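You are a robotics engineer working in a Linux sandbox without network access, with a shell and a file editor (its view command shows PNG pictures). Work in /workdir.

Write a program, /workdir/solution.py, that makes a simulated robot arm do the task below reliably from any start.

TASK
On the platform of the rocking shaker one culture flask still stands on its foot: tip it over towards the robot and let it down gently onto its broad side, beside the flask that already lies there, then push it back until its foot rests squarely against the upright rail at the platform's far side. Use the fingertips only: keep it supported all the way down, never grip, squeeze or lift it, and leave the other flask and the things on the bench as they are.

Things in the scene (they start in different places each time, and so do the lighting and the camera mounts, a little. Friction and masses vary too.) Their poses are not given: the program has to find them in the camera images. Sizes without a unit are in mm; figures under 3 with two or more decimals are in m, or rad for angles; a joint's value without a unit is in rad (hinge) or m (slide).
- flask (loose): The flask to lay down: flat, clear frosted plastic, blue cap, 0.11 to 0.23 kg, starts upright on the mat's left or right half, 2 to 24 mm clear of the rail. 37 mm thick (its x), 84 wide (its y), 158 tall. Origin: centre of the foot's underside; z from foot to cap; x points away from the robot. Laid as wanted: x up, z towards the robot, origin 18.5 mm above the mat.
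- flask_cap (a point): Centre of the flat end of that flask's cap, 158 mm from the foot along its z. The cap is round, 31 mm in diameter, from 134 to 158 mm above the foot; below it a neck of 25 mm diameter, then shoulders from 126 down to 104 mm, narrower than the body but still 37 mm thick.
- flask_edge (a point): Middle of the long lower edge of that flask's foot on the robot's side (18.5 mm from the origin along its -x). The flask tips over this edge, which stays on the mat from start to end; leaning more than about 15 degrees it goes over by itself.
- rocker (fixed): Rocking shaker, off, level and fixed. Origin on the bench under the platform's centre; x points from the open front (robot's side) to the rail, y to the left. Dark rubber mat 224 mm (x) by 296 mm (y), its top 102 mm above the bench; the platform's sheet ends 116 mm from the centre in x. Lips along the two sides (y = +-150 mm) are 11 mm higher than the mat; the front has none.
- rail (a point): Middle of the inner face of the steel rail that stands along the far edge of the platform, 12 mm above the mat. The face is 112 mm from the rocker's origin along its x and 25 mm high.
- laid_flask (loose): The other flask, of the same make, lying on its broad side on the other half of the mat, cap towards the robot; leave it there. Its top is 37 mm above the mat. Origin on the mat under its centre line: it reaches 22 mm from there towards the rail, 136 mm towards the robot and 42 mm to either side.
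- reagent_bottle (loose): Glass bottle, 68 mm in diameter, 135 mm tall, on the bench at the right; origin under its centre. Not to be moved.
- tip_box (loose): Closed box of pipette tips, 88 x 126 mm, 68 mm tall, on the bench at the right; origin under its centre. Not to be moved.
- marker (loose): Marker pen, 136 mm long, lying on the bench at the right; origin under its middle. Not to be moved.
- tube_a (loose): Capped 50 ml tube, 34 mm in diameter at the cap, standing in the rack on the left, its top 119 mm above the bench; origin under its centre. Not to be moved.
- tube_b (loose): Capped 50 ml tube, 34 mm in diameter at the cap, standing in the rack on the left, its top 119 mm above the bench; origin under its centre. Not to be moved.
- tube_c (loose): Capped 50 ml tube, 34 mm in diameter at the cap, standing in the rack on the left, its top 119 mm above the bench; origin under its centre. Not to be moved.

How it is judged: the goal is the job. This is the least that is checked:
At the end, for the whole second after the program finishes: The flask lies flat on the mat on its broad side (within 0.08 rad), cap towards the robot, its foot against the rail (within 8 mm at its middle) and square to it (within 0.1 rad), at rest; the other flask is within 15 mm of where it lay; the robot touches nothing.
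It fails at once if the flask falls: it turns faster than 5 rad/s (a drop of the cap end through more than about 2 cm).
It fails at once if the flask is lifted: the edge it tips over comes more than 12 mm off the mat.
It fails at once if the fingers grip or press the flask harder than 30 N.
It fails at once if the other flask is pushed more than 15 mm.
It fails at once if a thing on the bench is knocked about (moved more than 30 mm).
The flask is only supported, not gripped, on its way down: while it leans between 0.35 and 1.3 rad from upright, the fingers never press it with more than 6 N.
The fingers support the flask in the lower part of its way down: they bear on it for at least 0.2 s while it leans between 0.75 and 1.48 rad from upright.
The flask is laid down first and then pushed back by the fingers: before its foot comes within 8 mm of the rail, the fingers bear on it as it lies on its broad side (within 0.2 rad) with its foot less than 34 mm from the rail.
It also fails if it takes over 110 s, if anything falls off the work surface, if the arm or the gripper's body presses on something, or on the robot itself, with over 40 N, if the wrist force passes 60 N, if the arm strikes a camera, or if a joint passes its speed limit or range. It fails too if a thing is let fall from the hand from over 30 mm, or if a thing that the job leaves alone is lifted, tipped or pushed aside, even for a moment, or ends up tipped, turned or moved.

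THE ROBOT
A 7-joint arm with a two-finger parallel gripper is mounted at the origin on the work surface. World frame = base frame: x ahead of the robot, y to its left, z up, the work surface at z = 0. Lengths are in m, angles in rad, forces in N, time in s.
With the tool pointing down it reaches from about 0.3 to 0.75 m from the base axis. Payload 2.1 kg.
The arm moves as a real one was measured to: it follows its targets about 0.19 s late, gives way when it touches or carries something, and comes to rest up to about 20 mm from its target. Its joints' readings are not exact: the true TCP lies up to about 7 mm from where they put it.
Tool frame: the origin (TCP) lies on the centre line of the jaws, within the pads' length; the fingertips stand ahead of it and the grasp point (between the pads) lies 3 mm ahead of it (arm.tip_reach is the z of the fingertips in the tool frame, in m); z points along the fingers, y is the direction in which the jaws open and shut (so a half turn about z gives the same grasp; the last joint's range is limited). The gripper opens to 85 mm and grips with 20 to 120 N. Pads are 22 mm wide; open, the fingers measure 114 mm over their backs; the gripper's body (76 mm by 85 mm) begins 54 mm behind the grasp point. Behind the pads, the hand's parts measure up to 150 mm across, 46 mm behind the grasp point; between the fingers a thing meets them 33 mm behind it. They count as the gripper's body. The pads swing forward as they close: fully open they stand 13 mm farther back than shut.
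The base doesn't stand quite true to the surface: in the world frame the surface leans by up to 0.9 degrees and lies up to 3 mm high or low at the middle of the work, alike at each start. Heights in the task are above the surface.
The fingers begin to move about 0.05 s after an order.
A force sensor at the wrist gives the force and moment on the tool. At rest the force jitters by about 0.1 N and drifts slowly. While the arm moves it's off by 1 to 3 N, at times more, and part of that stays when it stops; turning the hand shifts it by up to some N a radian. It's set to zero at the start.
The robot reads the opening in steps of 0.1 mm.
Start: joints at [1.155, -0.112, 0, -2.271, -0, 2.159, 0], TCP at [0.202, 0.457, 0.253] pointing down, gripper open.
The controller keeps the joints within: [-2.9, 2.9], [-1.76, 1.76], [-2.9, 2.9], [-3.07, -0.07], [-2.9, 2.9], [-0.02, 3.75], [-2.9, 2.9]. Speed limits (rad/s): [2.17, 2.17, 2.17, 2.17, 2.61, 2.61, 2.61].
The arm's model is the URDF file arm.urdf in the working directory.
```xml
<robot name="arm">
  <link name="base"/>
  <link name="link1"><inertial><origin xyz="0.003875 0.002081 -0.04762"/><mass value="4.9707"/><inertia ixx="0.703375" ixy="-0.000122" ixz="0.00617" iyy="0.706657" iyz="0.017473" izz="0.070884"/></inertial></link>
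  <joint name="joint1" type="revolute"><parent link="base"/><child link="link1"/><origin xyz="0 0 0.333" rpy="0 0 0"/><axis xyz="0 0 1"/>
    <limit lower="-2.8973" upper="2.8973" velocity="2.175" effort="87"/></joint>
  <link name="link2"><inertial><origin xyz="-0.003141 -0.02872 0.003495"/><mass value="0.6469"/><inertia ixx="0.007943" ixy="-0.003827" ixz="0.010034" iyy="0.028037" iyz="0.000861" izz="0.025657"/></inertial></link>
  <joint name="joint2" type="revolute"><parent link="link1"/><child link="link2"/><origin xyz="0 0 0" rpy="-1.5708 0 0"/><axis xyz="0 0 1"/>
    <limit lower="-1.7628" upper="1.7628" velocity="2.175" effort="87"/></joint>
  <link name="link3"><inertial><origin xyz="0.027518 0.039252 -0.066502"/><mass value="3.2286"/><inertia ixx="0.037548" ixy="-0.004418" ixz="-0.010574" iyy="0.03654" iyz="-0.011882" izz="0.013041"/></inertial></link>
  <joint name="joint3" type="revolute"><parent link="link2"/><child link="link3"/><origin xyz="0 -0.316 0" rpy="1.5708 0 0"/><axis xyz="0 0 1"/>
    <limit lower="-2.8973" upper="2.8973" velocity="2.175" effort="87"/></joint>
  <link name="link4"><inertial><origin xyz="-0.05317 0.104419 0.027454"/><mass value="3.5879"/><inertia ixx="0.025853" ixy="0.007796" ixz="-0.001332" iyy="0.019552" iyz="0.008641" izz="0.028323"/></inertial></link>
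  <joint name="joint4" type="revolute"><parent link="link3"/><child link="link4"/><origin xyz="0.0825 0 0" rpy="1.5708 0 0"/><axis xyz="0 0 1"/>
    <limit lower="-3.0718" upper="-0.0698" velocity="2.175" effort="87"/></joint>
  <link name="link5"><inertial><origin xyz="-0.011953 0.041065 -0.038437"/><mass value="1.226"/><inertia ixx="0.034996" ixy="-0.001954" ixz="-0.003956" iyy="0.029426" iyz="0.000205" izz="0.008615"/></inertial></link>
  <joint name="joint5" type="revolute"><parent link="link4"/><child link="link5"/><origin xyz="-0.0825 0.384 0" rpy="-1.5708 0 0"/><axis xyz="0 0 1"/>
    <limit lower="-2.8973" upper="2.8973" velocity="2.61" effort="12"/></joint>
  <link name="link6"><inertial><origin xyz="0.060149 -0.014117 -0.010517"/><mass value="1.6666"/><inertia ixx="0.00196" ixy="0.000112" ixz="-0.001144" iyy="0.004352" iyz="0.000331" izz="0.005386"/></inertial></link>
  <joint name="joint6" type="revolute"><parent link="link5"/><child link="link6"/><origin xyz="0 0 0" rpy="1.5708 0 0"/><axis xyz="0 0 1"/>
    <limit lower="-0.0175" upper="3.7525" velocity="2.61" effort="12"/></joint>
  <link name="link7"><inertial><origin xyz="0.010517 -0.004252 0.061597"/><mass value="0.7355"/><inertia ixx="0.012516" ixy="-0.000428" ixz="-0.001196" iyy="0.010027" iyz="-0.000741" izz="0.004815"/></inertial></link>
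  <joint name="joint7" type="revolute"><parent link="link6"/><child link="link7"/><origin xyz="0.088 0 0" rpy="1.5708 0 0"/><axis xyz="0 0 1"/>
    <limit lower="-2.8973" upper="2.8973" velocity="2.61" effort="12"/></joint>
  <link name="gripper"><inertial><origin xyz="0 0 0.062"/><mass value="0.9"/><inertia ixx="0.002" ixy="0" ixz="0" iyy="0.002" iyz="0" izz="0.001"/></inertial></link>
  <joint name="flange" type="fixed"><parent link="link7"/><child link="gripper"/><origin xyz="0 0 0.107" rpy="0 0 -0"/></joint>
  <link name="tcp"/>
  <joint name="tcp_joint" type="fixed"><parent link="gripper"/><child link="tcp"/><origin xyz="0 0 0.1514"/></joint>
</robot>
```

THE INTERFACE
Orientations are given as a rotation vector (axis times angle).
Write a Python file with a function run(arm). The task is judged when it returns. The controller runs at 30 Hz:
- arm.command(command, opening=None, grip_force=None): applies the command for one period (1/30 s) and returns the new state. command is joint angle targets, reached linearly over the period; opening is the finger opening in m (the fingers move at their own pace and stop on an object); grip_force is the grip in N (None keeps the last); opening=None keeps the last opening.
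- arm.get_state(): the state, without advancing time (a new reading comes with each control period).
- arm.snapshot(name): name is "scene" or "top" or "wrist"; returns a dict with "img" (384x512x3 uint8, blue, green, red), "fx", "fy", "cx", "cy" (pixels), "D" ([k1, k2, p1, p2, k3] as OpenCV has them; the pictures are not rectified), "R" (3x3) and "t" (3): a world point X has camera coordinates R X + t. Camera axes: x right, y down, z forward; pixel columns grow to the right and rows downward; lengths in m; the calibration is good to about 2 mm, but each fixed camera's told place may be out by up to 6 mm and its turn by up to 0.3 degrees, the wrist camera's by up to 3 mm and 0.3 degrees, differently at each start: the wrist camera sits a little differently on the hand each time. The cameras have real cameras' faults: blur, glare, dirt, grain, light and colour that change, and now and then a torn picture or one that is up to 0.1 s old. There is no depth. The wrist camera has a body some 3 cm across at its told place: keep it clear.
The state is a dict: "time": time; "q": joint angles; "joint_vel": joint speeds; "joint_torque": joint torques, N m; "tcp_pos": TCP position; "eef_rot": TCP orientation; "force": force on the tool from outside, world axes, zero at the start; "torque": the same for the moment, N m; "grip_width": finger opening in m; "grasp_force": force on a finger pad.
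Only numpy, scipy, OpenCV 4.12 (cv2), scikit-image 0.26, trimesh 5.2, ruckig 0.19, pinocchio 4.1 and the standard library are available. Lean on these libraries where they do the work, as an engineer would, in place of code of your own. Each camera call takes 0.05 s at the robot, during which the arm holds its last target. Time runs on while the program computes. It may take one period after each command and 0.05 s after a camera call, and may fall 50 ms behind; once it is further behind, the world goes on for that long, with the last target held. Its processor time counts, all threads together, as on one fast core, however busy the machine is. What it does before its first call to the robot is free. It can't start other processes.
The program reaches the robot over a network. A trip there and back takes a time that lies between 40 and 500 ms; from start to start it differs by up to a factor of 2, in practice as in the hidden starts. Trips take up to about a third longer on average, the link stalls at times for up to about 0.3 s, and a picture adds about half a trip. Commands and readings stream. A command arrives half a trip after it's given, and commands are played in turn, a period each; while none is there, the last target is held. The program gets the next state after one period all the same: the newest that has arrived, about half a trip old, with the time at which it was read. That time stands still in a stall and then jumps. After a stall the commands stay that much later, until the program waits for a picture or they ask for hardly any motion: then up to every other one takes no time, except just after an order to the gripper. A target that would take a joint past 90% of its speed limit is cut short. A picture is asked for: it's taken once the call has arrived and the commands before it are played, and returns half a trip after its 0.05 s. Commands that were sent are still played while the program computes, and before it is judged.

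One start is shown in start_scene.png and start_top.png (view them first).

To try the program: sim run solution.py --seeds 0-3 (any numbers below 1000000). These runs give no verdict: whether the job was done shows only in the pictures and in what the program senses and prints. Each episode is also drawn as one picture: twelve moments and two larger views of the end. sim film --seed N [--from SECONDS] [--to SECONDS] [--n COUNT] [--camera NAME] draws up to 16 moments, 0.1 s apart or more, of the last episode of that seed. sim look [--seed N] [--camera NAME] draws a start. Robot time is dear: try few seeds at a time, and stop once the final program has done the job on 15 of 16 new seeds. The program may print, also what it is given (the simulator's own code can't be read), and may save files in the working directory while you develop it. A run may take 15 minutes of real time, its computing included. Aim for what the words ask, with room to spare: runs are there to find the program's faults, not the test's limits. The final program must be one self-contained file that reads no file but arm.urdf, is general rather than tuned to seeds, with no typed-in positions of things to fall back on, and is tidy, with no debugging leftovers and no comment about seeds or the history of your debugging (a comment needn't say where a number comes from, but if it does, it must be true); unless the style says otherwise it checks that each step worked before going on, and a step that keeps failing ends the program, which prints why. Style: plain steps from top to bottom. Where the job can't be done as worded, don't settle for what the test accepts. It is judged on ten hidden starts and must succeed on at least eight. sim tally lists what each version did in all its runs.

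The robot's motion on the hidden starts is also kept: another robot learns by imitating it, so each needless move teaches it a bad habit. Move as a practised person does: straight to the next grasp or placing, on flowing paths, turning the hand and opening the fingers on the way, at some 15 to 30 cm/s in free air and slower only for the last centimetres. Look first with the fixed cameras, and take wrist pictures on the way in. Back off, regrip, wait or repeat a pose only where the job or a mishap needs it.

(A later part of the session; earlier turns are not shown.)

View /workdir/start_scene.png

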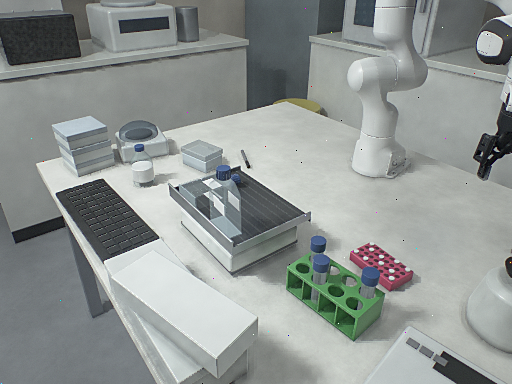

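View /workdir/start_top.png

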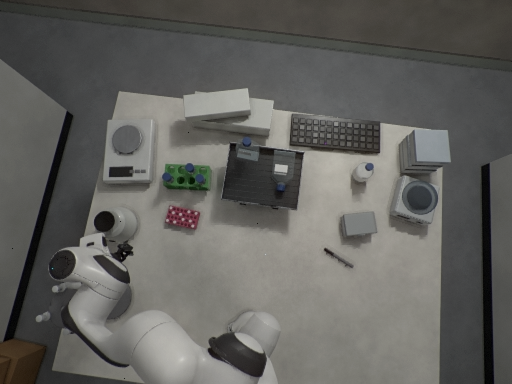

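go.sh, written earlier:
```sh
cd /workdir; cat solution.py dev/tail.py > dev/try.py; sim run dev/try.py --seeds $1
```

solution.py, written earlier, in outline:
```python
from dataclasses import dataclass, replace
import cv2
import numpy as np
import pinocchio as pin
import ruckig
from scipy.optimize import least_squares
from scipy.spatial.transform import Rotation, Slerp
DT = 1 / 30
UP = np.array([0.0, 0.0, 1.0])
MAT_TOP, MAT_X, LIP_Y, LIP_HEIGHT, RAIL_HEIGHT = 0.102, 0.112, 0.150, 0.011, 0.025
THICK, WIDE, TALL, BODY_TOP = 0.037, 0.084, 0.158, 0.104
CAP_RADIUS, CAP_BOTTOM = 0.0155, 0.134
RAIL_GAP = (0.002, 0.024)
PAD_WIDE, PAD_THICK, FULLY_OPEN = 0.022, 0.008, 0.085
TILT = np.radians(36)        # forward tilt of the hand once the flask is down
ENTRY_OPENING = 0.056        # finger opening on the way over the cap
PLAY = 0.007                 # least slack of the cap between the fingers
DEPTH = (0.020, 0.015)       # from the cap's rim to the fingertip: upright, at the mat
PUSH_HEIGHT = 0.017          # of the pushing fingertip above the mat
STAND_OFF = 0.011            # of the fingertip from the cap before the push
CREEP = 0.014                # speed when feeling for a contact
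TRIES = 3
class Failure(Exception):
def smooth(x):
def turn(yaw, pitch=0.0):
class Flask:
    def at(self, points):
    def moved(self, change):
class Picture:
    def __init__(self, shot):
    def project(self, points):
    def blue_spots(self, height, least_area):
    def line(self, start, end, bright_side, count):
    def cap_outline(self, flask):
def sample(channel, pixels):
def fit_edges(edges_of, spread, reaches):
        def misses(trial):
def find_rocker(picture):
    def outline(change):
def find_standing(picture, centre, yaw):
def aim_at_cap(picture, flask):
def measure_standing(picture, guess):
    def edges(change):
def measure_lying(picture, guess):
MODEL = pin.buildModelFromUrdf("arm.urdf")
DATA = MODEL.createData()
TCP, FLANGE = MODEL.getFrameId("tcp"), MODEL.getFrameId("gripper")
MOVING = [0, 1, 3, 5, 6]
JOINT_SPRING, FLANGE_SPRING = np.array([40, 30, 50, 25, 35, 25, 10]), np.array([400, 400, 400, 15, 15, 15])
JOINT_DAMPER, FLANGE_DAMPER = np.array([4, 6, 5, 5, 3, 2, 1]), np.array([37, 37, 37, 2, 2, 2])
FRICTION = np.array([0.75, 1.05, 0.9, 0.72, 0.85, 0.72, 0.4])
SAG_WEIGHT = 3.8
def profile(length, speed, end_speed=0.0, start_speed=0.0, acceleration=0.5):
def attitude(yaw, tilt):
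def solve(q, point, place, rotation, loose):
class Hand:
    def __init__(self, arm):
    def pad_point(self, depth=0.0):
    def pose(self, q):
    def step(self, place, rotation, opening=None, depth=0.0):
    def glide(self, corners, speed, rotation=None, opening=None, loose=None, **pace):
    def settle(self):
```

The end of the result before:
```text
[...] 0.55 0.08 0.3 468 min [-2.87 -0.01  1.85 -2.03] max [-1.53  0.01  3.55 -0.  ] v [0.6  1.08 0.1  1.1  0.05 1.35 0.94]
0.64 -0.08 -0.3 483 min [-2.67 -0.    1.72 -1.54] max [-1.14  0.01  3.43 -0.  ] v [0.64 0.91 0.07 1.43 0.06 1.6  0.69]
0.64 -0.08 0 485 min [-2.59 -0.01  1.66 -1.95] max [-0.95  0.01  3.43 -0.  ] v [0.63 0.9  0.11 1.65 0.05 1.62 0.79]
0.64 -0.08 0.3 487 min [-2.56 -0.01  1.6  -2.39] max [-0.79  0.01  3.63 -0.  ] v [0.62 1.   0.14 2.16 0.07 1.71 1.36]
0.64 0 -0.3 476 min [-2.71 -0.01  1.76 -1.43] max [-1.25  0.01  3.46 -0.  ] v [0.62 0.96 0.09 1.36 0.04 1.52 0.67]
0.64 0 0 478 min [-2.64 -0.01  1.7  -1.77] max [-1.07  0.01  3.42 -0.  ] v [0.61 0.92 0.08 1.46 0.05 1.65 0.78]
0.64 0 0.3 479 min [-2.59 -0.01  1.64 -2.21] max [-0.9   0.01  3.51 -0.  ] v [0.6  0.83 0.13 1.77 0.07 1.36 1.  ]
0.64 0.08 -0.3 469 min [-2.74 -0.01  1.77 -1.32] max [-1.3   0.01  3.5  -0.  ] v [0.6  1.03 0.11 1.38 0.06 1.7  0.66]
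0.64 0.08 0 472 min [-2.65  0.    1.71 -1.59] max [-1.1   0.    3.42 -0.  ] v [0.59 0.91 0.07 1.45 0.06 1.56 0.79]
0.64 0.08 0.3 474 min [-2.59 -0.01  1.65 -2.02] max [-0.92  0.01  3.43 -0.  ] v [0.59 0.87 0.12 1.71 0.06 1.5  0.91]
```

```bash
cd /workdir; bash dev/go.sh 0-1
```

```text
seed 0: ran (20.44 s)
  peaks (forces smoothed over 0.04 s; joint_speed as a share of its limit): {'wrist_N': 15.6, 'joint_speed': 0.32}
  printed:
    1 the rocker with an upright flask (array([ 0.5995, -0.0258,  0.102 ]), np.float64(-0.24598686871118153), Flask(edge=array([ 0.6462, -0.1064,  0.102 ]), yaw=np.float64(-0.24598686871118153), lean=0.0))
    2 the upright flask Flask(edge=array([ 0.6416, -0.1114,  0.1033]), yaw=np.float64(-0.2001820919930379), lean=0.0)
    feel 31 [ 0.4969 -0.0823  0.1091] [ 0.4981 -0.082   0.104 ]
    3 the flask lying on the mat Flask(edge=array([ 0.6432, -0.105 ,  0.1042]), yaw=np.float64(-0.2001820919930379), lean=1.5707963267948966)
    feel 46 [ 0.5369 -0.0849  0.1202] [ 0.5471 -0.0883  0.1212]
    4  1
    log 7200
seed 1: ran (19.49 s)
  peaks (forces smoothed over 0.04 s; joint_speed as a share of its limit): {'wrist_N': 14.64, 'joint_speed': 0.36}
  printed:
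    1 the rocker with an upright flask (array([0.5827, 0.0614, 0.102 ]), np.float64(0.22033650831550322), Flask(edge=array([0.6603, 0.0025, 0.102 ]), yaw=np.float64(0.22033650831550322), lean=0.0))
    2 the upright flask Flask(edge=array([ 0.6691, -0.0093,  0.1058]), yaw=np.float64(0.18934272479449693), lean=0.0)
    feel 32 [ 0.524  -0.0385  0.11  ] [ 0.5255 -0.0391  0.1062]
    3 the flask lying on the mat Flask(edge=array([ 0.6719, -0.0005,  0.104 ]), yaw=np.float64(0.18934272479449693), lean=1.5707963267948966)
    feel 37 [ 0.5601 -0.0212  0.1205] [ 0.5692 -0.0185  0.121 ]
    4  1
    log 0895
seed 0 drawn, picture: /workdir/pics/film_5_0.png
seed 1 drawn, picture: /workdir/pics/film_5_1.png
2 run
```

```bash
cd /workdir; cat > dev/lg.py <<'E'
import pickle,sys,numpy as np
sys.path.insert(0,'.');import solution as S
np.set_printoptions(precision=1,suppress=True,linewidth=200,floatmode='fixed')
d=pickle.load(open(f'data/r{sys.argv[1]}.pkl','rb'));L=d['log']
class A:
    tip_reach=.022
    def get_state(s): return L[0]['s']
h=S.Hand(A());T=np.array([l['tip'] for l in L])
for i in range(int(sys.argv[2]),len(L),int(sys.argv[3])):
    l=L[i];s=l['s'];h.opening=min(.085,s['grip_width']);p=h.pose(s['q'])[0]
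    lo=max(0,i-30);j=lo+np.argmin(np.linalg.norm(T[lo:i+1]-p,axis=1))
    print(i,l['line'],'%.2f'%s['time'],l['tip']*1e3,p*1e3,'lag',i-j,(p-T[j])*1e3,'F',s['force'],'g %.2f w %.1f/%.1f'%(s['grasp_force'],s['grip_width']*1e3,l['op']*1e3))
E
python3 dev/lg.py 7200 70 4; sim film --seed 0 --from 6 --to 17 --n 16 --camera wrist; sim film --seed 0 --from 6 --to 19 --n 16 --camera scene
```

View /workdir/pics/film_5_0.png

```text
70 393 2.76 [483.1  28.7 294.2] [409.7 133.6 282.2] lag 14 [ 2.8 -0.8  0.6] F [ 0.6  2.3 -1.7] g 0.00 w 66.3/60.9
74 393 2.85 [504.3  -0.8 297.8] [423.2 115.3 284.2] lag 15 [-0.0  3.5 -0.1] F [-0.5 -0.8  0.9] g 0.00 w 65.2/59.3
78 393 3.03 [522.6 -26.2 300.8] [452.1  75.2 289.4] lag 14 [1.7 1.2 0.5] F [-0.4 -0.8  2.6] g 0.00 w 63.0/57.9
82 393 3.14 [535.9 -44.7 303.0] [469.8  50.1 292.6] lag 15 [ 3.1 -1.2  1.0] F [-1.3  0.4  0.4] g 0.00 w 61.7/56.9
86 393 3.29 [544.1 -55.9 304.4] [494.4  15.5 296.7] lag 14 [0.4 1.8 0.7] F [-0.7 -0.1 -0.4] g 0.00 w 59.8/56.3
90 393 3.38 [547.3 -60.4 304.9] [509.0  -5.1 299.1] lag 15 [-0.3  2.6  0.5] F [-1.5 -0.3 -0.8] g 0.00 w 58.7/56.0
94 393 3.52 [547.8 -61.1 305.0] [529.1 -33.3 301.9] lag 14 [-0.9  3.0 -0.2] F [ 0.1 -0.3 -0.9] g 0.00 w 57.4/56.0
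98 394 3.67 [547.8 -61.1 305.0] [543.9 -54.1 303.3] lag 13 [ 1.3 -0.3 -0.8] F [-2.0 -1.0  0.1] g 0.00 w 56.6/56.0
102 401 4.41 [547.8 -61.1 305.0] [552.4 -65.2 304.2] lag 0 [ 4.6 -4.1 -0.8] F [-1.4  0.6  0.2] g 0.00 w 56.0/56.0
106 401 4.62 [549.2 -61.9 305.1] [552.4 -65.2 304.2] lag 0 [ 3.3 -3.4 -0.9] F [-1.7  0.3 -0.0] g 0.00 w 56.0/56.0
110 401 4.70 [554.1 -64.7 305.5] [552.4 -65.3 304.2] lag 1 [-0.0 -1.5 -1.1] F [-1.7  0.6  0.1] g 0.00 w 56.0/56.0
114 401 4.88 [563.7 -70.2 306.0] [552.4 -65.2 304.2] lag 5 [-0.0 -1.5 -1.1] F [-1.7  0.5  0.1] g 0.00 w 56.0/56.0
118 401 4.99 [577.8 -78.3 306.6] [552.5 -65.3 304.3] lag 9 [ 0.0 -1.5 -1.1] F [-1.4  0.3 -0.0] g 0.00 w 56.0/56.0
122 401 5.13 [595.3 -88.3 306.3] [553.9 -65.5 305.6] lag 12 [-0.2 -0.8  0.2] F [-2.8  0.0 -0.7] g 0.00 w 56.0/56.0
126 401 5.28 [613.5 -98.7 302.8] [559.1 -66.8 307.4] lag 14 [0.8 0.3 1.7] F [-1.9 -0.2 -0.0] g 0.00 w 56.0/56.0
130 401 5.42 [ 627.6 -106.8  290.1] [569.4 -71.8 308.7] lag 14 [-0.8  2.1  2.4] F [-2.6  0.9 -0.4] g 0.00 w 56.0/56.0
134 401 5.53 [ 631.7 -109.1  271.4] [580.3 -78.2 309.6] lag 16 [2.6 0.0 3.0] F [-2.3  0.1  1.5] g 0.00 w 56.0/56.0
138 401 5.67 [ 632.3 -109.5  256.4] [599.9 -90.1 309.4] lag 15 [0.1 0.8 3.6] F [-0.5  0.5  1.6] g 0.00 w 56.0/56.0
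142 401 5.81 [ 632.3 -109.5  246.7] [ 620.5 -102.4  304.5] lag 15 [ 2.7 -1.3  3.7] F [-0.6 -0.3  1.9] g 0.00 w 56.0/56.0
146 401 5.89 [ 632.3 -109.5  242.2] [ 630.4 -108.5  296.6] lag 17 [ 5.3 -3.2  2.1] F [-1.0 -1.9  3.0] g 0.00 w 56.0/56.0
150 401 6.08 [ 632.3 -109.5  241.3] [ 637.7 -113.3  263.1] lag 14 [ 5.5 -3.9 -0.2] F [-1.3  1.5 -1.0] g 0.00 w 56.0/56.0
154 406 6.20 [ 632.3 -109.5  241.3] [ 635.7 -113.0  247.6] lag 12 [ 3.4 -3.5  0.9] F [-2.0  0.1 -0.3] g 0.00 w 56.0/56.0
158 406 6.36 [ 631.6 -109.4  241.3] [ 634.2 -112.8  239.2] lag 7 [ 1.9 -3.3 -2.1] F [-1.9  0.3 -0.3] g 0.00 w 56.0/56.0
162 406 6.48 [ 629.8 -109.0  241.2] [ 634.4 -112.9  238.2] lag 11 [ 2.0 -3.3 -3.1] F [-2.1  0.3  0.3] g 0.00 w 56.0/55.5
166 406 6.61 [ 627.4 -108.5  241.1] [ 634.6 -112.9  238.3] lag 15 [ 2.3 -3.4 -3.0] F [-1.8  0.3  0.1] g 0.00 w 56.0/53.6
170 406 6.75 [ 625.1 -108.0  240.9] [ 634.9 -113.0  238.4] lag 19 [ 2.5 -3.4 -2.9] F [-1.7  0.4  0.3] g 0.00 w 56.0/49.5
174 406 6.84 [ 622.5 -107.5  240.5] [ 635.0 -113.0  238.9] lag 23 [ 2.7 -3.5 -2.4] F [-1.4  0.2  0.1] g 0.00 w 55.9/43.6
178 406 7.02 [ 617.5 -106.4  239.8] [ 632.9 -112.6  240.6] lag 27 [ 0.6 -3.1 -0.7] F [-1.7  0.1  0.2] g 0.00 w 54.4/39.6
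182 406 7.14 [ 608.8 -104.7  238.1] [ 630.6 -112.3  241.1] lag 23 [-0.6 -3.0 -0.2] F [-1.7  0.7  1.3] g 0.00 w 51.4/40.0
186 406 7.28 [ 600.0 -102.8  235.8] [ 628.2 -111.9  241.1] lag 22 [-0.5 -3.1 -0.1] F [-1.1  0.1 -0.3] g 0.02 w 45.8/40.5
190 406 7.42 [ 591.4 -101.1  232.9] [ 624.6 -111.3  241.1] lag 20 [-0.4 -3.3  0.2] F [-2.1  0.8  0.1] g 0.11 w 40.2/41.2
194 406 7.55 [583.0 -99.3 229.5] [ 617.4 -109.9  240.6] lag 16 [-0.1 -3.4  0.8] F [-0.4  0.6 -0.1] g 0.06 w 39.8/42.9
198 406 7.62 [574.7 -97.7 225.5] [ 611.9 -108.7  239.7] lag 18 [-1.3 -3.1  0.7] F [-2.0  0.4 -1.0] g 0.04 w 40.1/45.4
202 406 7.82 [566.8 -96.0 220.9] [ 597.6 -105.1  236.3] lag 15 [-0.3 -2.7  1.1] F [-1.3  1.0 -0.4] g 0.00 w 40.9/48.7
206 406 7.95 [559.1 -94.4 215.9] [ 588.1 -102.7  233.0] lag 15 [-1.2 -2.1  0.9] F [-2.2  0.6  0.3] g 0.00 w 42.3/52.6
210 406 8.07 [551.7 -92.9 210.3] [ 579.7 -100.6  229.3] lag 15 [-1.2 -1.7  0.8] F [-1.6  1.4 -0.6] g 0.00 w 44.3/56.8
214 406 8.19 [544.6 -91.5 204.2] [572.3 -98.7 225.4] lag 15 [-0.4 -1.5  1.0] F [-1.9  1.1 -0.1] g 0.06 w 46.8/61.2
218 406 8.29 [538.0 -90.1 197.6] [566.3 -97.2 221.7] lag 16 [-0.5 -1.2  0.8] F [-0.8  0.2 -0.9] g 0.07 w 49.4/65.6
222 406 8.47 [531.7 -88.8 190.6] [556.2 -94.6 214.6] lag 15 [-1.0 -0.6  0.1] F [-2.3 -0.1 -0.6] g 0.11 w 54.5/69.9
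226 406 8.61 [525.8 -87.6 183.2] [548.1 -92.8 208.3] lag 14 [ 0.0 -0.6  1.0] F [-1.6 -0.9 -1.7] g 0.06 w 59.4/73.8
230 406 8.75 [520.5 -86.5 175.4] [540.6 -91.3 201.5] lag 14 [-0.6 -0.5  0.5] F [-0.5  0.7 -0.5] g 0.19 w 64.1/77.4
234 406 8.88 [515.5 -85.5 167.2] [534.0 -89.9 194.5] lag 14 [-0.8 -0.5  0.4] F [-1.8  0.4 -1.4] g 0.20 w 68.4/80.3
238 406 9.01 [511.1 -84.6 158.7] [528.1 -88.7 187.8] lag 14 [-0.7 -0.5  0.8] F [-1.3  0.1 -0.0] g 0.12 w 72.2/82.6
242 406 9.15 [507.2 -83.8 149.9] [521.4 -87.4 180.4] lag 14 [-1.7 -0.3  1.0] F [-1.0  0.3 -0.4] g 0.21 w 76.3/84.1
246 406 9.28 [504.0 -83.2 141.3] [516.5 -86.4 171.7] lag 14 [-1.4 -0.4  0.4] F [-1.4  0.1 -0.8] g 0.26 w 79.4/84.9
250 406 9.40 [501.6 -82.7 133.7] [512.6 -85.5 163.5] lag 14 [-0.6 -0.5  0.5] F [-2.9  0.1  0.2] g 0.33 w 81.4/85.0
254 406 9.53 [500.0 -82.4 127.7] [508.5 -84.7 154.4] lag 14 [-0.6 -0.5  0.0] F [-0.9  0.3 -1.6] g 0.22 w 83.4/85.0
258 406 9.69 [499.0 -82.1 123.3] [504.5 -83.9 143.6] lag 13 [-0.3 -0.6  0.2] F [-0.7 -0.0 -1.3] g 0.20 w 84.6/85.0
262 406 9.80 [498.5 -82.0 120.4] [502.0 -83.4 136.3] lag 13 [-0.1 -0.6  0.8] F [-1.3  0.4 -1.0] g 0.21 w 84.9/85.0
266 406 9.91 [498.1 -82.0 118.5] [500.0 -83.0 129.7] lag 13 [-0.4 -0.6  0.7] F [-1.8  0.8 -1.9] g 0.22 w 85.0/85.0
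270 407 10.08 [498.1 -82.0 116.6] [498.1 -82.6 121.7] lag 10 [-0.6 -0.5  0.0] F [-1.0  0.9 -1.5] g 0.22 w 85.0/85.0
274 407 10.20 [498.1 -82.0 114.8] [497.6 -82.5 118.3] lag 8 [-0.5 -0.6 -0.2] F [-1.5  0.6 -1.8] g 0.23 w 85.0/85.0
278 407 10.34 [498.1 -82.0 112.9] [497.3 -82.5 115.9] lag 6 [-0.8 -0.5  0.2] F [-1.3 -0.0 -1.6] g 0.26 w 85.0/85.0
282 407 10.47 [498.1 -82.0 111.0] [497.2 -82.4 114.7] lag 8 [-0.9 -0.5 -0.1] F [-1.1  0.3 -1.1] g 0.26 w 85.0/85.0
286 407 10.62 [498.1 -82.0 109.2] [497.0 -82.4 113.1] lag 8 [-1.1 -0.4  0.2] F [-1.2  0.1 -1.0] g 0.30 w 85.0/85.0
290 407 10.74 [498.1 -82.0 107.3] [496.9 -82.4 111.6] lag 9 [-1.2 -0.4  0.1] F [-1.2 -0.1 -0.9] g 0.30 w 85.0/85.0
294 407 10.88 [498.1 -82.0 105.4] [496.7 -82.3 109.7] lag 9 [-1.4 -0.4  0.1] F [-1.6  0.1 -1.1] g 0.28 w 85.0/85.0
298 416 11.01 [498.1 -82.0 104.0] [496.9 -82.3 109.1] lag 12 [-1.2 -0.4 -0.0] F [-4.2  0.8  2.1] g 2.21 w 85.0/85.0
302 416 11.15 [498.1 -82.0 104.5] [497.0 -82.4 109.1] lag 16 [-1.0 -0.4 -0.1] F [-6.0  1.1  3.3] g 2.89 w 85.0/85.0
306 416 11.28 [498.0 -81.9 106.3] [497.3 -82.4 109.0] lag 20 [-0.8 -0.4 -0.2] F [-7.8  1.2  5.5] g 3.99 w 85.0/85.0
310 416 11.41 [496.4 -81.6 108.2] [497.3 -82.4 108.9] lag 23 [-0.8 -0.4  0.2] F [-8.3  1.2  6.3] g 4.39 w 85.0/85.0
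314 416 11.53 [493.8 -81.1 108.8] [497.2 -82.4 108.9] lag 28 [-0.8 -0.4 -0.2] F [-8.1  1.3  6.3] g 4.18 w 85.0/85.0
318 416 11.68 [491.3 -80.6 108.9] [497.3 -82.4 109.0] lag 30 [-0.8 -0.4  0.8] F [-5.9  0.9  4.5] g 3.15 w 85.0/85.0
322 416 11.81 [488.7 -80.0 109.0] [497.2 -82.4 109.3] lag 13 [ 0.3 -0.6  1.4] F [-1.8  0.2 -0.5] g 0.77 w 85.0/85.0
326 416 11.91 [486.1 -79.5 109.1] [496.6 -82.3 109.3] lag 16 [ 0.2 -0.6  1.1] F [-0.1 -0.1 -0.4] g 0.68 w 85.0/85.0
330 416 12.01 [483.5 -79.0 109.1] [495.1 -82.0 109.3] lag 18 [-0.1 -0.7  0.7] F [-0.5 -0.4 -1.2] g 0.65 w 85.0/85.0
334 416 12.22 [480.9 -78.5 109.1] [490.9 -81.3 109.3] lag 16 [-0.4 -0.7  0.3] F [-0.8 -0.1 -0.7] g 0.49 w 85.0/85.0
338 416 12.32 [479.1 -78.1 109.1] [488.7 -80.8 109.2] lag 16 [ 0.0 -0.8  0.2] F [-1.0  0.7 -0.4] g 0.51 w 85.0/85.0
342 416 12.47 [478.7 -78.0 109.1] [486.0 -80.3 109.2] lag 16 [-0.1 -0.8  0.2] F [-1.1  0.8 -0.4] g 0.14 w 85.0/85.0
346 417 12.60 [478.7 -78.0 109.4] [483.3 -79.8 109.2] lag 16 [-0.2 -0.8  0.1] F [-0.4  0.7 -0.2] g 0.13 w 85.0/85.0
350 417 12.76 [478.7 -78.0 113.1] [480.2 -79.2 109.2] lag 15 [-0.1 -0.8  0.1] F [-1.1  0.2 -0.2] g 0.12 w 85.0/85.0
354 417 12.89 [478.7 -78.0 118.5] [478.5 -78.8 109.2] lag 9 [-0.2 -0.8 -0.0] F [-1.1 -0.0 -0.7] g 0.09 w 85.0/85.0
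358 417 12.99 [478.7 -78.0 121.1] [478.2 -78.8 109.2] lag 13 [-0.5 -0.8 -0.0] F [-0.6 -0.1 -0.4] g 0.06 w 85.0/85.0
362 418 13.15 [478.7 -78.0 121.2] [478.4 -78.8 109.5] lag 16 [-0.3 -0.7  0.1] F [-0.5 -0.2 -0.9] g 0.00 w 85.0/85.0
366 418 13.28 [478.7 -78.0 121.2] [478.4 -78.2 112.3] lag 17 [-0.3 -0.2  0.5] F [-1.3 -0.1 -1.9] g 0.00 w 85.0/85.0
370 424 13.97 [478.9 -78.0 121.2] [477.9 -77.6 122.3] lag 10 [-0.8  0.4  1.1] F [-0.9  0.1 -0.6] g 0.00 w 85.0/85.0
374 424 14.07 [480.5 -78.2 121.2] [477.9 -77.6 122.3] lag 14 [-0.8  0.4  1.1] F [-0.9  0.3 -0.7] g 0.00 w 85.0/85.0
378 424 14.22 [484.4 -78.6 121.2] [477.9 -77.6 122.3] lag 18 [-0.8  0.4  1.1] F [-0.8  0.4 -0.7] g 0.00 w 85.0/85.0
382 424 14.37 [489.5 -79.2 121.2] [477.9 -77.6 122.3] lag 22 [-0.8  0.4  1.1] F [-1.0  0.3 -0.6] g 0.00 w 85.0/85.0
386 424 14.50 [494.7 -79.7 121.2] [477.9 -77.5 122.3] lag 26 [-0.8  0.5  1.1] F [-1.0  0.4 -0.7] g 0.00 w 85.0/85.0
390 424 14.60 [500.0 -80.3 121.2] [479.3 -77.7 122.4] lag 18 [-0.1  0.4  1.1] F [-1.3  0.5 -0.6] g 0.00 w 85.0/85.0
394 424 14.78 [505.3 -80.8 121.2] [486.8 -78.6 121.4] lag 14 [-0.1  0.3  0.2] F [-0.6 -0.0  0.3] g 0.00 w 85.0/85.0
398 424 14.91 [510.6 -81.4 121.2] [492.6 -79.3 120.4] lag 14 [ 0.5  0.1 -0.8] F [-3.0 -0.2 -0.2] g 0.79 w 85.0/85.0
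402 424 15.00 [515.8 -82.0 121.2] [495.9 -79.7 120.2] lag 15 [-0.1  0.2 -1.0] F [-2.8  0.2  0.1] g 0.79 w 85.0/85.0
406 424 15.18 [520.8 -82.5 121.2] [502.4 -80.4 120.3] lag 14 [-0.2  0.1 -0.9] F [-2.3  0.8  0.4] g 0.66 w 85.0/85.0
410 424 15.30 [524.2 -82.9 121.2] [507.3 -81.0 120.3] lag 14 [-0.6  0.1 -0.9] F [-2.3  0.3 -0.1] g 0.67 w 85.0/85.0
414 424 15.42 [526.3 -83.1 121.2] [511.9 -81.5 120.4] lag 15 [ 0.0  0.0 -0.9] F [-2.4 -0.0  0.9] g 0.67 w 85.0/85.0
418 425 15.57 [528.1 -83.5 121.2] [518.1 -82.2 120.4] lag 14 [-0.3  0.0 -0.8] F [-1.9 -0.4  0.4] g 0.61 w 85.0/85.0
422 425 15.69 [529.9 -84.0 121.2] [522.3 -82.7 120.4] lag 14 [-0.4 -0.0 -0.8] F [-1.2  0.2 -0.2] g 0.68 w 85.0/85.0
426 425 15.84 [531.7 -84.4 121.2] [525.6 -83.1 120.3] lag 13 [-0.2 -0.1 -0.9] F [-1.8  0.8  0.2] g 0.73 w 85.0/85.0
430 425 15.96 [533.5 -84.9 121.2] [526.8 -83.3 120.4] lag 15 [ 0.1 -0.1 -0.9] F [-2.0  0.9  0.2] g 0.70 w 85.0/85.0
434 425 16.07 [535.3 -85.3 121.2] [527.9 -83.4 120.4] lag 17 [ 0.2 -0.0 -0.8] F [-1.6  0.3  0.2] g 0.63 w 85.0/85.0
438 425 16.23 [537.1 -85.8 121.2] [529.9 -83.8 120.4] lag 16 [ 0.0  0.2 -0.8] F [-1.8  0.5  0.0] g 0.64 w 85.0/85.0
442 425 16.38 [538.9 -86.3 121.2] [531.9 -84.1 120.5] lag 16 [ 0.2  0.3 -0.8] F [-2.4 -0.0  0.2] g 0.65 w 85.0/85.0
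446 425 16.48 [540.8 -86.7 121.2] [533.4 -84.4 120.5] lag 17 [ 0.3  0.4 -0.8] F [-1.5  0.4 -0.1] g 0.65 w 85.0/85.0
450 425 16.65 [542.6 -87.2 121.2] [535.7 -84.7 120.5] lag 16 [ 0.4  0.6 -0.7] F [-1.9  0.6  0.2] g 0.65 w 85.0/85.0
454 425 16.70 [544.4 -87.6 121.2] [536.4 -84.9 120.5] lag 18 [ 0.1  0.7 -0.7] F [-2.2  0.8  0.0] g 0.65 w 85.0/85.0
458 425 16.91 [546.2 -88.1 121.2] [536.9 -84.9 120.2] lag 21 [ 0.2  0.7 -1.0] F [-5.2  0.9  2.7] g 2.48 w 85.0/85.0
462 430 17.03 [547.0 -88.3 121.2] [537.0 -85.0 120.2] lag 25 [ 0.3  0.7 -1.0] F [-7.3  1.0  4.5] g 3.37 w 85.0/85.0
466 430 17.18 [544.5 -87.6 121.2] [537.1 -85.0 120.1] lag 29 [ 0.4  0.7 -1.1] F [-9.4  1.6  6.1] g 4.42 w 85.0/85.0
470 430 17.31 [535.1 -85.1 121.0] [537.1 -85.1 120.1] lag 1 [-1.1  0.9 -1.0] F [-11.7   2.3   7.7] g 5.50 w 85.0/85.0
474 430 17.43 [518.8 -80.7 122.8] [537.2 -85.1 120.1] lag 5 [-1.1  0.8 -1.0] F [-13.1   3.0   9.0] g 6.38 w 85.0/85.0
478 430 17.53 [505.7 -77.2 136.5] [537.2 -85.1 120.1] lag 9 [-1.1  0.8 -0.9] F [-11.6   2.8   7.2] g 5.66 w 85.0/85.0
482 430 17.64 [501.3 -76.0 156.0] [536.7 -85.1 120.4] lag 12 [ 1.5  0.0 -0.6] F [-1.3  1.2 -0.9] g 0.72 w 85.0/85.0
486 430 17.82 [499.3 -75.5 174.1] [530.5 -84.0 120.4] lag 15 [-1.0  0.1 -0.7] F [ 1.0 -0.2 -0.2] g 0.00 w 85.0/85.0
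490 430 17.93 [498.4 -75.3 185.9] [518.5 -81.0 120.2] lag 16 [-0.3 -0.4 -2.7] F [-0.4  0.9 -0.2] g 0.00 w 85.0/85.0
494 430 18.09 [498.1 -75.2 189.9] [501.6 -75.8 133.1] lag 16 [-4.1  1.4 -3.4] F [-2.7  0.0 -1.2] g 0.00 w 85.0/85.0
498 431 18.24 [498.1 -75.2 190.2] [499.2 -74.6 161.5] lag 15 [-1.5  1.2  0.6] F [-2.1 -1.5 -1.3] g 0.00 w 85.0/85.0
502 431 18.38 [498.1 -75.2 190.2] [498.2 -74.5 184.0] lag 13 [-0.4  0.9  0.2] F [0.4 0.9 2.2] g 0.00 w 85.0/85.0
picture: /workdir/pics/part_0_0.png
picture: /workdir/pics/part_1_0.png
```

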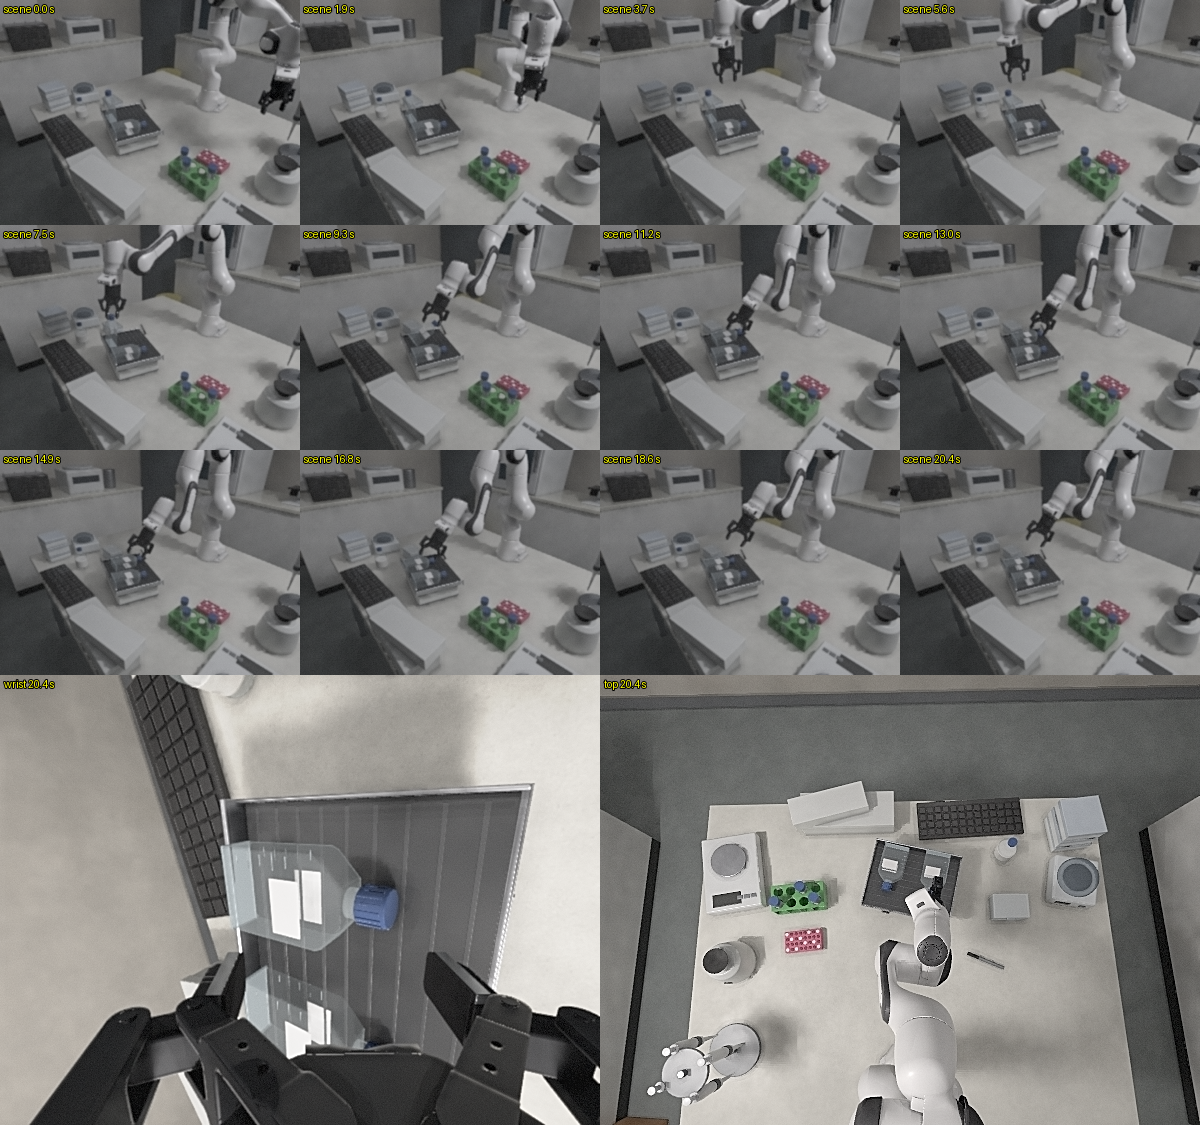

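View /workdir/pics/part_0_0.png

```bash
cd /workdir; python3 - <<'E'
import pickle,cv2,numpy as np
rows=[]
for n in('7200','0895'):
    d=pickle.load(open(f'data/r{n}.pkl','rb'));rows.append(np.hstack([p[2]['img'] for p in d['pics'][1:]]))
cv2.imwrite('pics/o.png',np.vstack(rows))
E
python3 dev/lg.py 0895 140 5
```

View /workdir/pics/o.png

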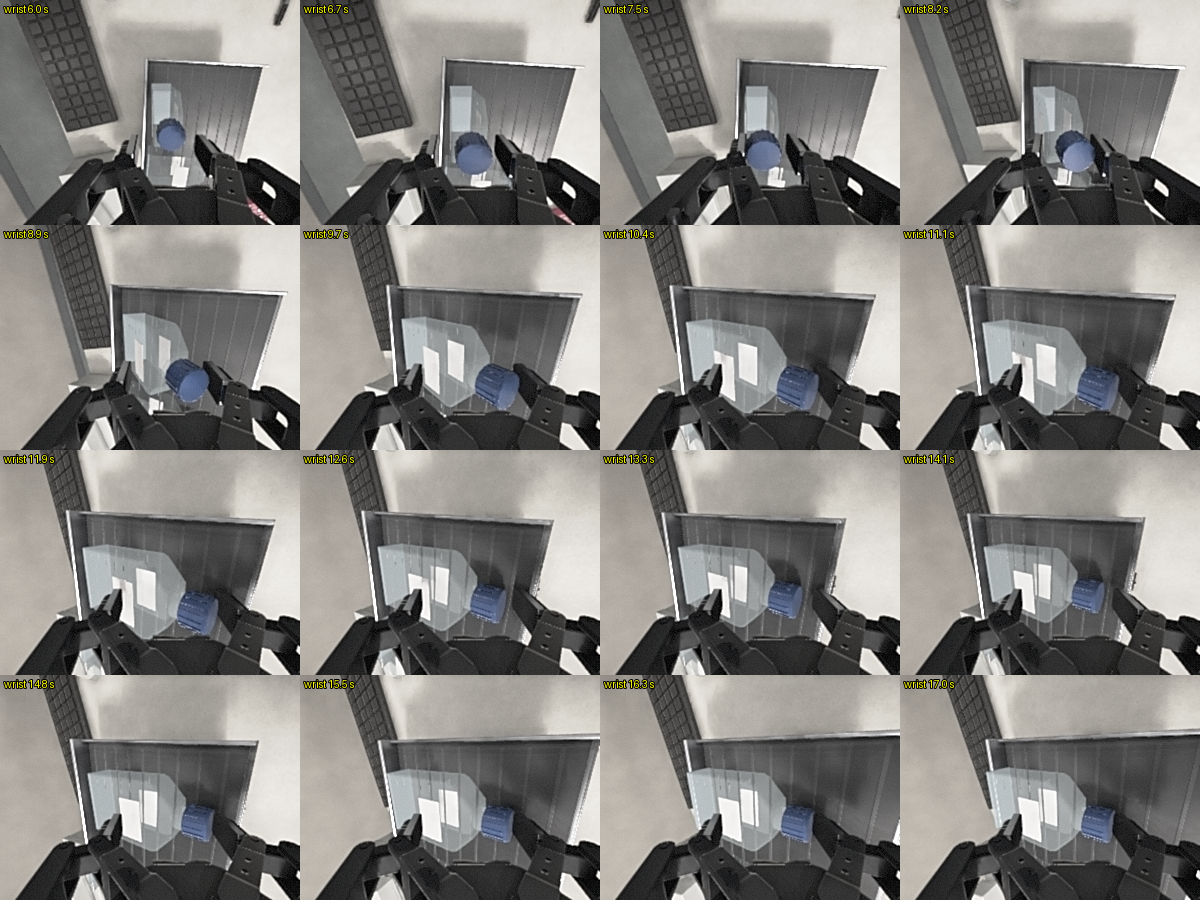

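```text
140 401 5.45 [659.8 -11.1 247.6] [662.5 -11.3 289.4] lag 12 [ 6.4 -0.6  1.9] F [4.1 2.6 0.9] g 0.00 w 56.0/56.0
145 401 5.60 [659.8 -11.1 244.0] [665.6 -11.7 262.4] lag 11 [ 5.9 -0.6  0.5] F [ 2.3  3.9 -1.7] g 0.00 w 56.0/56.0
150 406 5.78 [659.8 -11.1 243.8] [662.7 -11.5 244.0] lag 5 [ 3.0 -0.4  0.0] F [ 2.0  2.9 -1.2] g 0.00 w 56.0/56.0
155 406 5.96 [659.0 -11.3 243.8] [662.5 -11.5 240.3] lag 7 [ 2.7 -0.4 -3.5] F [ 1.6  2.8 -0.4] g 0.00 w 56.0/56.0
160 406 6.13 [656.7 -11.8 243.7] [662.9 -11.5 240.4] lag 12 [ 3.1 -0.4 -3.4] F [ 1.9  2.8 -0.1] g 0.00 w 56.0/55.2
165 406 6.29 [653.7 -12.4 243.5] [663.2 -11.5 240.6] lag 17 [ 3.4 -0.4 -3.2] F [ 2.0  2.8 -0.3] g 0.00 w 56.0/51.9
170 406 6.45 [650.8 -13.1 243.2] [662.2 -11.5 242.3] lag 22 [ 2.4 -0.4 -1.5] F [ 2.5  2.7 -0.4] g 0.00 w 55.5/45.1
175 406 6.60 [645.0 -14.4 242.3] [659.7 -11.5 243.4] lag 23 [ 0.0 -0.4 -0.4] F [ 2.1  2.9 -0.4] g 0.00 w 53.1/39.6
180 406 6.80 [634.1 -16.7 240.1] [656.2 -12.3 243.5] lag 19 [ 0.1 -0.4 -0.2] F [ 1.4  3.4 -1.0] g 0.01 w 45.8/40.1
185 406 6.91 [623.2 -19.0 237.0] [653.9 -13.1 243.6] lag 20 [ 0.2 -0.7  0.1] F [ 1.2  2.6 -0.1] g 0.10 w 41.3/40.8
190 406 7.11 [612.6 -21.2 232.9] [642.6 -15.6 242.7] lag 14 [-0.3 -0.8  0.7] F [0.9 4.4 1.6] g 0.08 w 40.0/42.4
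195 406 7.28 [602.2 -23.4 228.0] [629.3 -18.3 239.9] lag 13 [-0.4 -0.6  1.0] F [1.1 1.1 0.6] g 0.03 w 40.6/45.4
200 406 7.45 [592.3 -25.5 222.3] [617.2 -20.7 236.0] lag 12 [ 0.5 -0.3  1.4] F [1.1 2.8 2.5] g 0.00 w 41.9/49.6
205 406 7.62 [582.8 -27.4 215.7] [605.9 -22.9 231.0] lag 12 [-0.5 -0.4  0.9] F [-0.4  2.4  0.5] g 0.04 w 44.7/54.6
210 406 7.78 [573.9 -29.3 208.3] [595.4 -24.9 225.0] lag 12 [-0.8 -0.3  0.3] F [-0.3  1.4  2.3] g 0.09 w 48.6/60.1
215 406 7.97 [565.5 -31.0 200.2] [584.4 -27.1 217.6] lag 11 [-0.3 -0.1  0.5] F [0.5 3.1 1.8] g 0.24 w 54.3/65.6
220 406 8.12 [557.7 -32.6 191.4] [575.5 -29.0 210.5] lag 11 [-0.1 -0.0  0.7] F [0.3 2.7 1.7] g 0.09 w 59.4/70.9
225 406 8.30 [550.6 -34.1 181.9] [566.2 -30.9 202.0] lag 11 [-0.9 -0.2  0.1] F [-1.6  3.6  2.5] g 0.27 w 65.2/75.7
230 406 8.45 [544.2 -35.4 171.9] [559.0 -32.4 194.0] lag 11 [-0.2 -0.1  0.8] F [-0.2  2.9  1.3] g 0.24 w 69.8/79.6
235 406 8.63 [538.6 -36.5 161.3] [550.0 -33.6 184.4] lag 11 [-1.9  0.2  0.5] F [-1.6  3.1  1.9] g 0.29 w 75.3/82.6
240 406 8.80 [533.8 -37.5 150.3] [543.7 -34.7 173.9] lag 11 [-1.7  0.5 -0.0] F [-1.3  2.1  1.6] g 0.33 w 79.4/84.4
245 406 8.96 [530.2 -38.2 139.9] [538.3 -35.7 162.8] lag 11 [-1.3  0.6 -0.7] F [-2.2  2.8  1.4] g 0.27 w 82.2/85.0
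250 406 9.12 [527.8 -38.7 131.7] [533.6 -36.6 151.4] lag 10 [-0.2  0.9  1.1] F [-2.1  2.9  2.3] g 0.27 w 84.2/85.0
255 406 9.30 [526.5 -39.0 125.9] [529.4 -37.3 139.5] lag 10 [-0.7  0.9 -0.5] F [-1.2  3.4  1.7] g 0.29 w 84.9/85.0
260 406 9.41 [525.8 -39.1 122.5] [527.3 -37.7 132.7] lag 11 [-0.8  0.9 -0.4] F [-2.1  3.2  0.6] g 0.30 w 85.0/85.0
265 407 9.63 [525.5 -39.1 120.2] [524.9 -38.2 122.7] lag 5 [-0.8  0.8  0.1] F [-2.2  2.6  1.5] g 0.32 w 85.0/85.0
270 407 9.79 [525.5 -39.1 117.9] [524.5 -38.4 118.9] lag 2 [-1.0  0.8  0.1] F [-2.1  2.2  2.1] g 0.33 w 85.0/85.0
275 407 9.96 [525.5 -39.1 115.5] [524.3 -38.4 117.1] lag 3 [-1.2  0.7  0.1] F [-2.3  2.6  1.5] g 0.33 w 85.0/85.0
280 407 10.10 [525.5 -39.1 113.2] [524.2 -38.5 115.7] lag 5 [-1.3  0.7  0.2] F [-1.6  2.6  1.5] g 0.37 w 85.0/85.0
285 407 10.28 [525.5 -39.1 110.9] [523.9 -38.5 113.4] lag 5 [-1.6  0.7  0.2] F [-1.4  2.1  1.6] g 0.37 w 85.0/85.0
290 407 10.43 [525.5 -39.1 108.5] [523.7 -38.4 111.3] lag 6 [-1.8  0.7 -0.0] F [-1.8  2.6  1.9] g 0.35 w 85.0/85.0
295 407 10.63 [525.5 -39.1 106.2] [524.0 -38.5 110.0] lag 8 [-1.6  0.7  0.0] F [-4.8  3.1  4.9] g 2.22 w 85.0/85.0
300 416 10.79 [525.5 -39.1 106.7] [524.1 -38.5 109.9] lag 13 [-1.5  0.7 -0.1] F [-5.2  3.1  5.7] g 2.62 w 85.0/85.0
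305 416 10.95 [524.6 -39.3 108.9] [524.5 -38.5 109.7] lag 0 [-0.2  0.8  0.8] F [-6.1  3.3  7.8] g 3.50 w 85.0/85.0
310 416 11.12 [521.5 -39.9 109.7] [524.7 -38.6 109.8] lag 23 [-0.8  0.6 -0.2] F [-5.8  3.1  7.1] g 3.36 w 85.0/85.0
315 416 11.30 [518.2 -40.5 109.9] [524.8 -38.6 110.1] lag 28 [-0.7  0.5  0.2] F [-3.1  3.0  3.2] g 1.38 w 85.0/85.0
320 416 11.47 [514.9 -41.2 109.9] [523.0 -38.8 110.2] lag 12 [0.2 0.9 0.6] F [-0.4  2.5  2.4] g 0.96 w 85.0/85.0
325 416 11.63 [511.6 -41.8 109.9] [520.0 -39.4 110.3] lag 13 [-0.1  0.8  0.5] F [-1.7  2.5  2.3] g 0.65 w 85.0/85.0
330 416 11.80 [508.4 -42.4 110.0] [516.8 -40.0 110.2] lag 13 [-0.1  0.8  0.3] F [-1.1  3.0  2.9] g 0.39 w 85.0/85.0
335 416 11.97 [506.3 -42.8 110.0] [513.5 -41.1 110.3] lag 13 [-0.1  0.3  0.3] F [-0.7  2.0  2.8] g 0.19 w 85.0/85.0
340 417 12.12 [506.0 -42.9 110.0] [510.2 -42.0 110.3] lag 13 [-0.1 -0.0  0.3] F [-0.8  2.7  2.3] g 0.18 w 85.0/85.0
345 417 12.27 [506.0 -42.9 112.4] [507.5 -42.6 110.2] lag 13 [0.2 0.0 0.3] F [-1.4  3.1  2.4] g 0.17 w 85.0/85.0
350 417 12.43 [506.0 -42.9 118.5] [506.0 -42.8 110.2] lag 8 [-0.1  0.0 -0.0] F [-1.6  2.5  2.9] g 0.13 w 85.0/85.0
355 417 12.62 [506.0 -42.9 121.0] [506.0 -43.1 110.5] lag 13 [-0.0 -0.2  0.2] F [-1.6  2.8  2.6] g 0.01 w 85.0/85.0
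360 418 12.79 [506.0 -42.9 121.0] [506.3 -44.7 114.1] lag 14 [ 0.2 -1.8  0.6] F [-2.0  2.1  2.6] g 0.00 w 85.0/85.0
365 424 13.38 [506.1 -42.8 121.0] [505.3 -42.5 121.7] lag 3 [-0.8  0.3  0.7] F [-1.4  3.4  2.6] g 0.00 w 85.0/85.0
370 424 13.54 [507.8 -42.1 121.0] [505.3 -42.5 121.7] lag 8 [-0.8  0.3  0.7] F [-1.4  3.3  2.6] g 0.00 w 85.0/85.0
375 424 13.71 [512.4 -40.0 121.0] [505.3 -42.5 121.7] lag 13 [-0.8  0.3  0.7] F [-1.4  3.1  2.5] g 0.00 w 85.0/85.0
380 424 13.88 [518.5 -37.4 121.0] [505.3 -42.5 121.7] lag 18 [-0.8  0.3  0.7] F [-1.5  3.1  2.5] g 0.00 w 85.0/85.0
385 424 14.03 [524.5 -34.7 121.0] [507.9 -42.0 121.8] lag 15 [0.2 0.1 0.8] F [-1.8  2.7  2.1] g 0.00 w 85.0/85.0
390 424 14.19 [530.6 -32.0 121.0] [515.2 -39.7 120.9] lag 13 [ 0.4 -0.7 -0.1] F [-0.3  2.6  3.9] g 0.00 w 85.0/85.0
395 424 14.39 [536.7 -29.3 121.0] [522.2 -36.4 120.1] lag 12 [ 0.1 -0.7 -0.9] F [-3.8  2.4  4.1] g 1.06 w 85.0/85.0
400 424 14.56 [542.8 -26.6 121.0] [527.3 -34.0 120.2] lag 13 [ 0.3 -0.4 -0.8] F [-3.6  3.4  2.9] g 0.94 w 85.0/85.0
405 424 14.68 [548.3 -24.1 121.0] [531.4 -32.1 120.3] lag 15 [ 0.8 -0.1 -0.7] F [-2.8  2.8  3.3] g 0.95 w 85.0/85.0
410 424 14.88 [551.5 -22.7 121.0] [538.7 -28.8 120.4] lag 13 [-0.4 -0.6 -0.6] F [-3.2  2.3  4.0] g 0.96 w 85.0/85.0
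415 425 15.03 [553.7 -22.0 121.0] [544.4 -26.2 120.4] lag 14 [ 0.5 -0.2 -0.6] F [-3.1  1.7  3.6] g 0.97 w 85.0/85.0
420 425 15.21 [556.0 -21.5 121.0] [549.5 -24.0 120.4] lag 14 [ 0.4 -0.2 -0.6] F [-3.7  2.2  3.1] g 1.03 w 85.0/85.0
425 425 15.38 [558.3 -21.0 121.0] [551.7 -23.1 120.5] lag 15 [ 0.2 -0.4 -0.5] F [-3.1  2.2  3.8] g 1.03 w 85.0/85.0
430 425 15.52 [560.6 -20.5 121.0] [553.0 -22.8 120.5] lag 17 [ 0.1 -0.6 -0.5] F [-3.4  2.8  3.5] g 0.97 w 85.0/85.0
435 425 15.72 [562.9 -20.0 121.0] [555.6 -22.2 120.6] lag 16 [ 0.1 -0.6 -0.4] F [-3.6  2.6  3.1] g 0.98 w 85.0/85.0
440 425 15.88 [565.1 -19.4 121.0] [557.8 -21.7 120.6] lag 16 [-0.0 -0.6 -0.4] F [-3.9  2.6  3.5] g 0.99 w 85.0/85.0
445 425 16.00 [567.4 -18.9 121.0] [559.3 -21.4 120.6] lag 18 [ 0.1 -0.6 -0.4] F [-3.5  2.1  3.6] g 0.99 w 85.0/85.0
450 430 16.23 [569.2 -18.5 121.0] [560.1 -21.2 120.5] lag 21 [-0.0 -0.6 -0.5] F [-8.6  1.6  7.5] g 3.36 w 85.0/85.0
455 430 16.38 [566.6 -19.2 121.0] [560.2 -21.2 120.4] lag 26 [ 0.1 -0.6 -0.6] F [-10.5   1.1   9.1] g 4.50 w 85.0/85.0
460 430 16.55 [553.7 -22.2 121.0] [560.3 -21.2 120.4] lag 2 [-0.1 -0.6 -0.6] F [-13.4   1.3  11.2] g 5.79 w 85.0/85.0
465 430 16.69 [533.2 -27.1 128.5] [560.4 -21.2 120.4] lag 7 [-0.1 -0.6 -0.5] F [-12.2   1.3  10.3] g 5.44 w 85.0/85.0
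470 430 16.89 [524.9 -29.1 151.7] [558.2 -21.4 120.6] lag 11 [ 0.8  0.0 -0.3] F [0.1 3.2 2.6] g 0.00 w 85.0/85.0
475 430 17.06 [522.2 -29.7 174.6] [542.8 -24.7 120.1] lag 13 [-2.8 -0.5 -1.8] F [-1.7  3.2  1.0] g 0.00 w 85.0/85.0
480 430 17.23 [521.2 -29.9 187.8] [524.3 -29.6 133.6] lag 13 [-4.2 -1.3 -3.6] F [-2.4  3.4 -0.8] g 0.00 w 85.0/85.0
485 430 17.39 [521.0 -29.9 190.5] [521.9 -30.4 165.2] lag 12 [-1.2 -0.9 -0.9] F [-1.7  1.6  0.9] g 0.00 w 85.0/85.0
490 431 17.52 [521.0 -29.9 190.5] [521.1 -30.4 185.5] lag 11 [-0.2 -0.5 -0.7] F [-0.7  3.8  3.0] g 0.00 w 85.0/85.0
```

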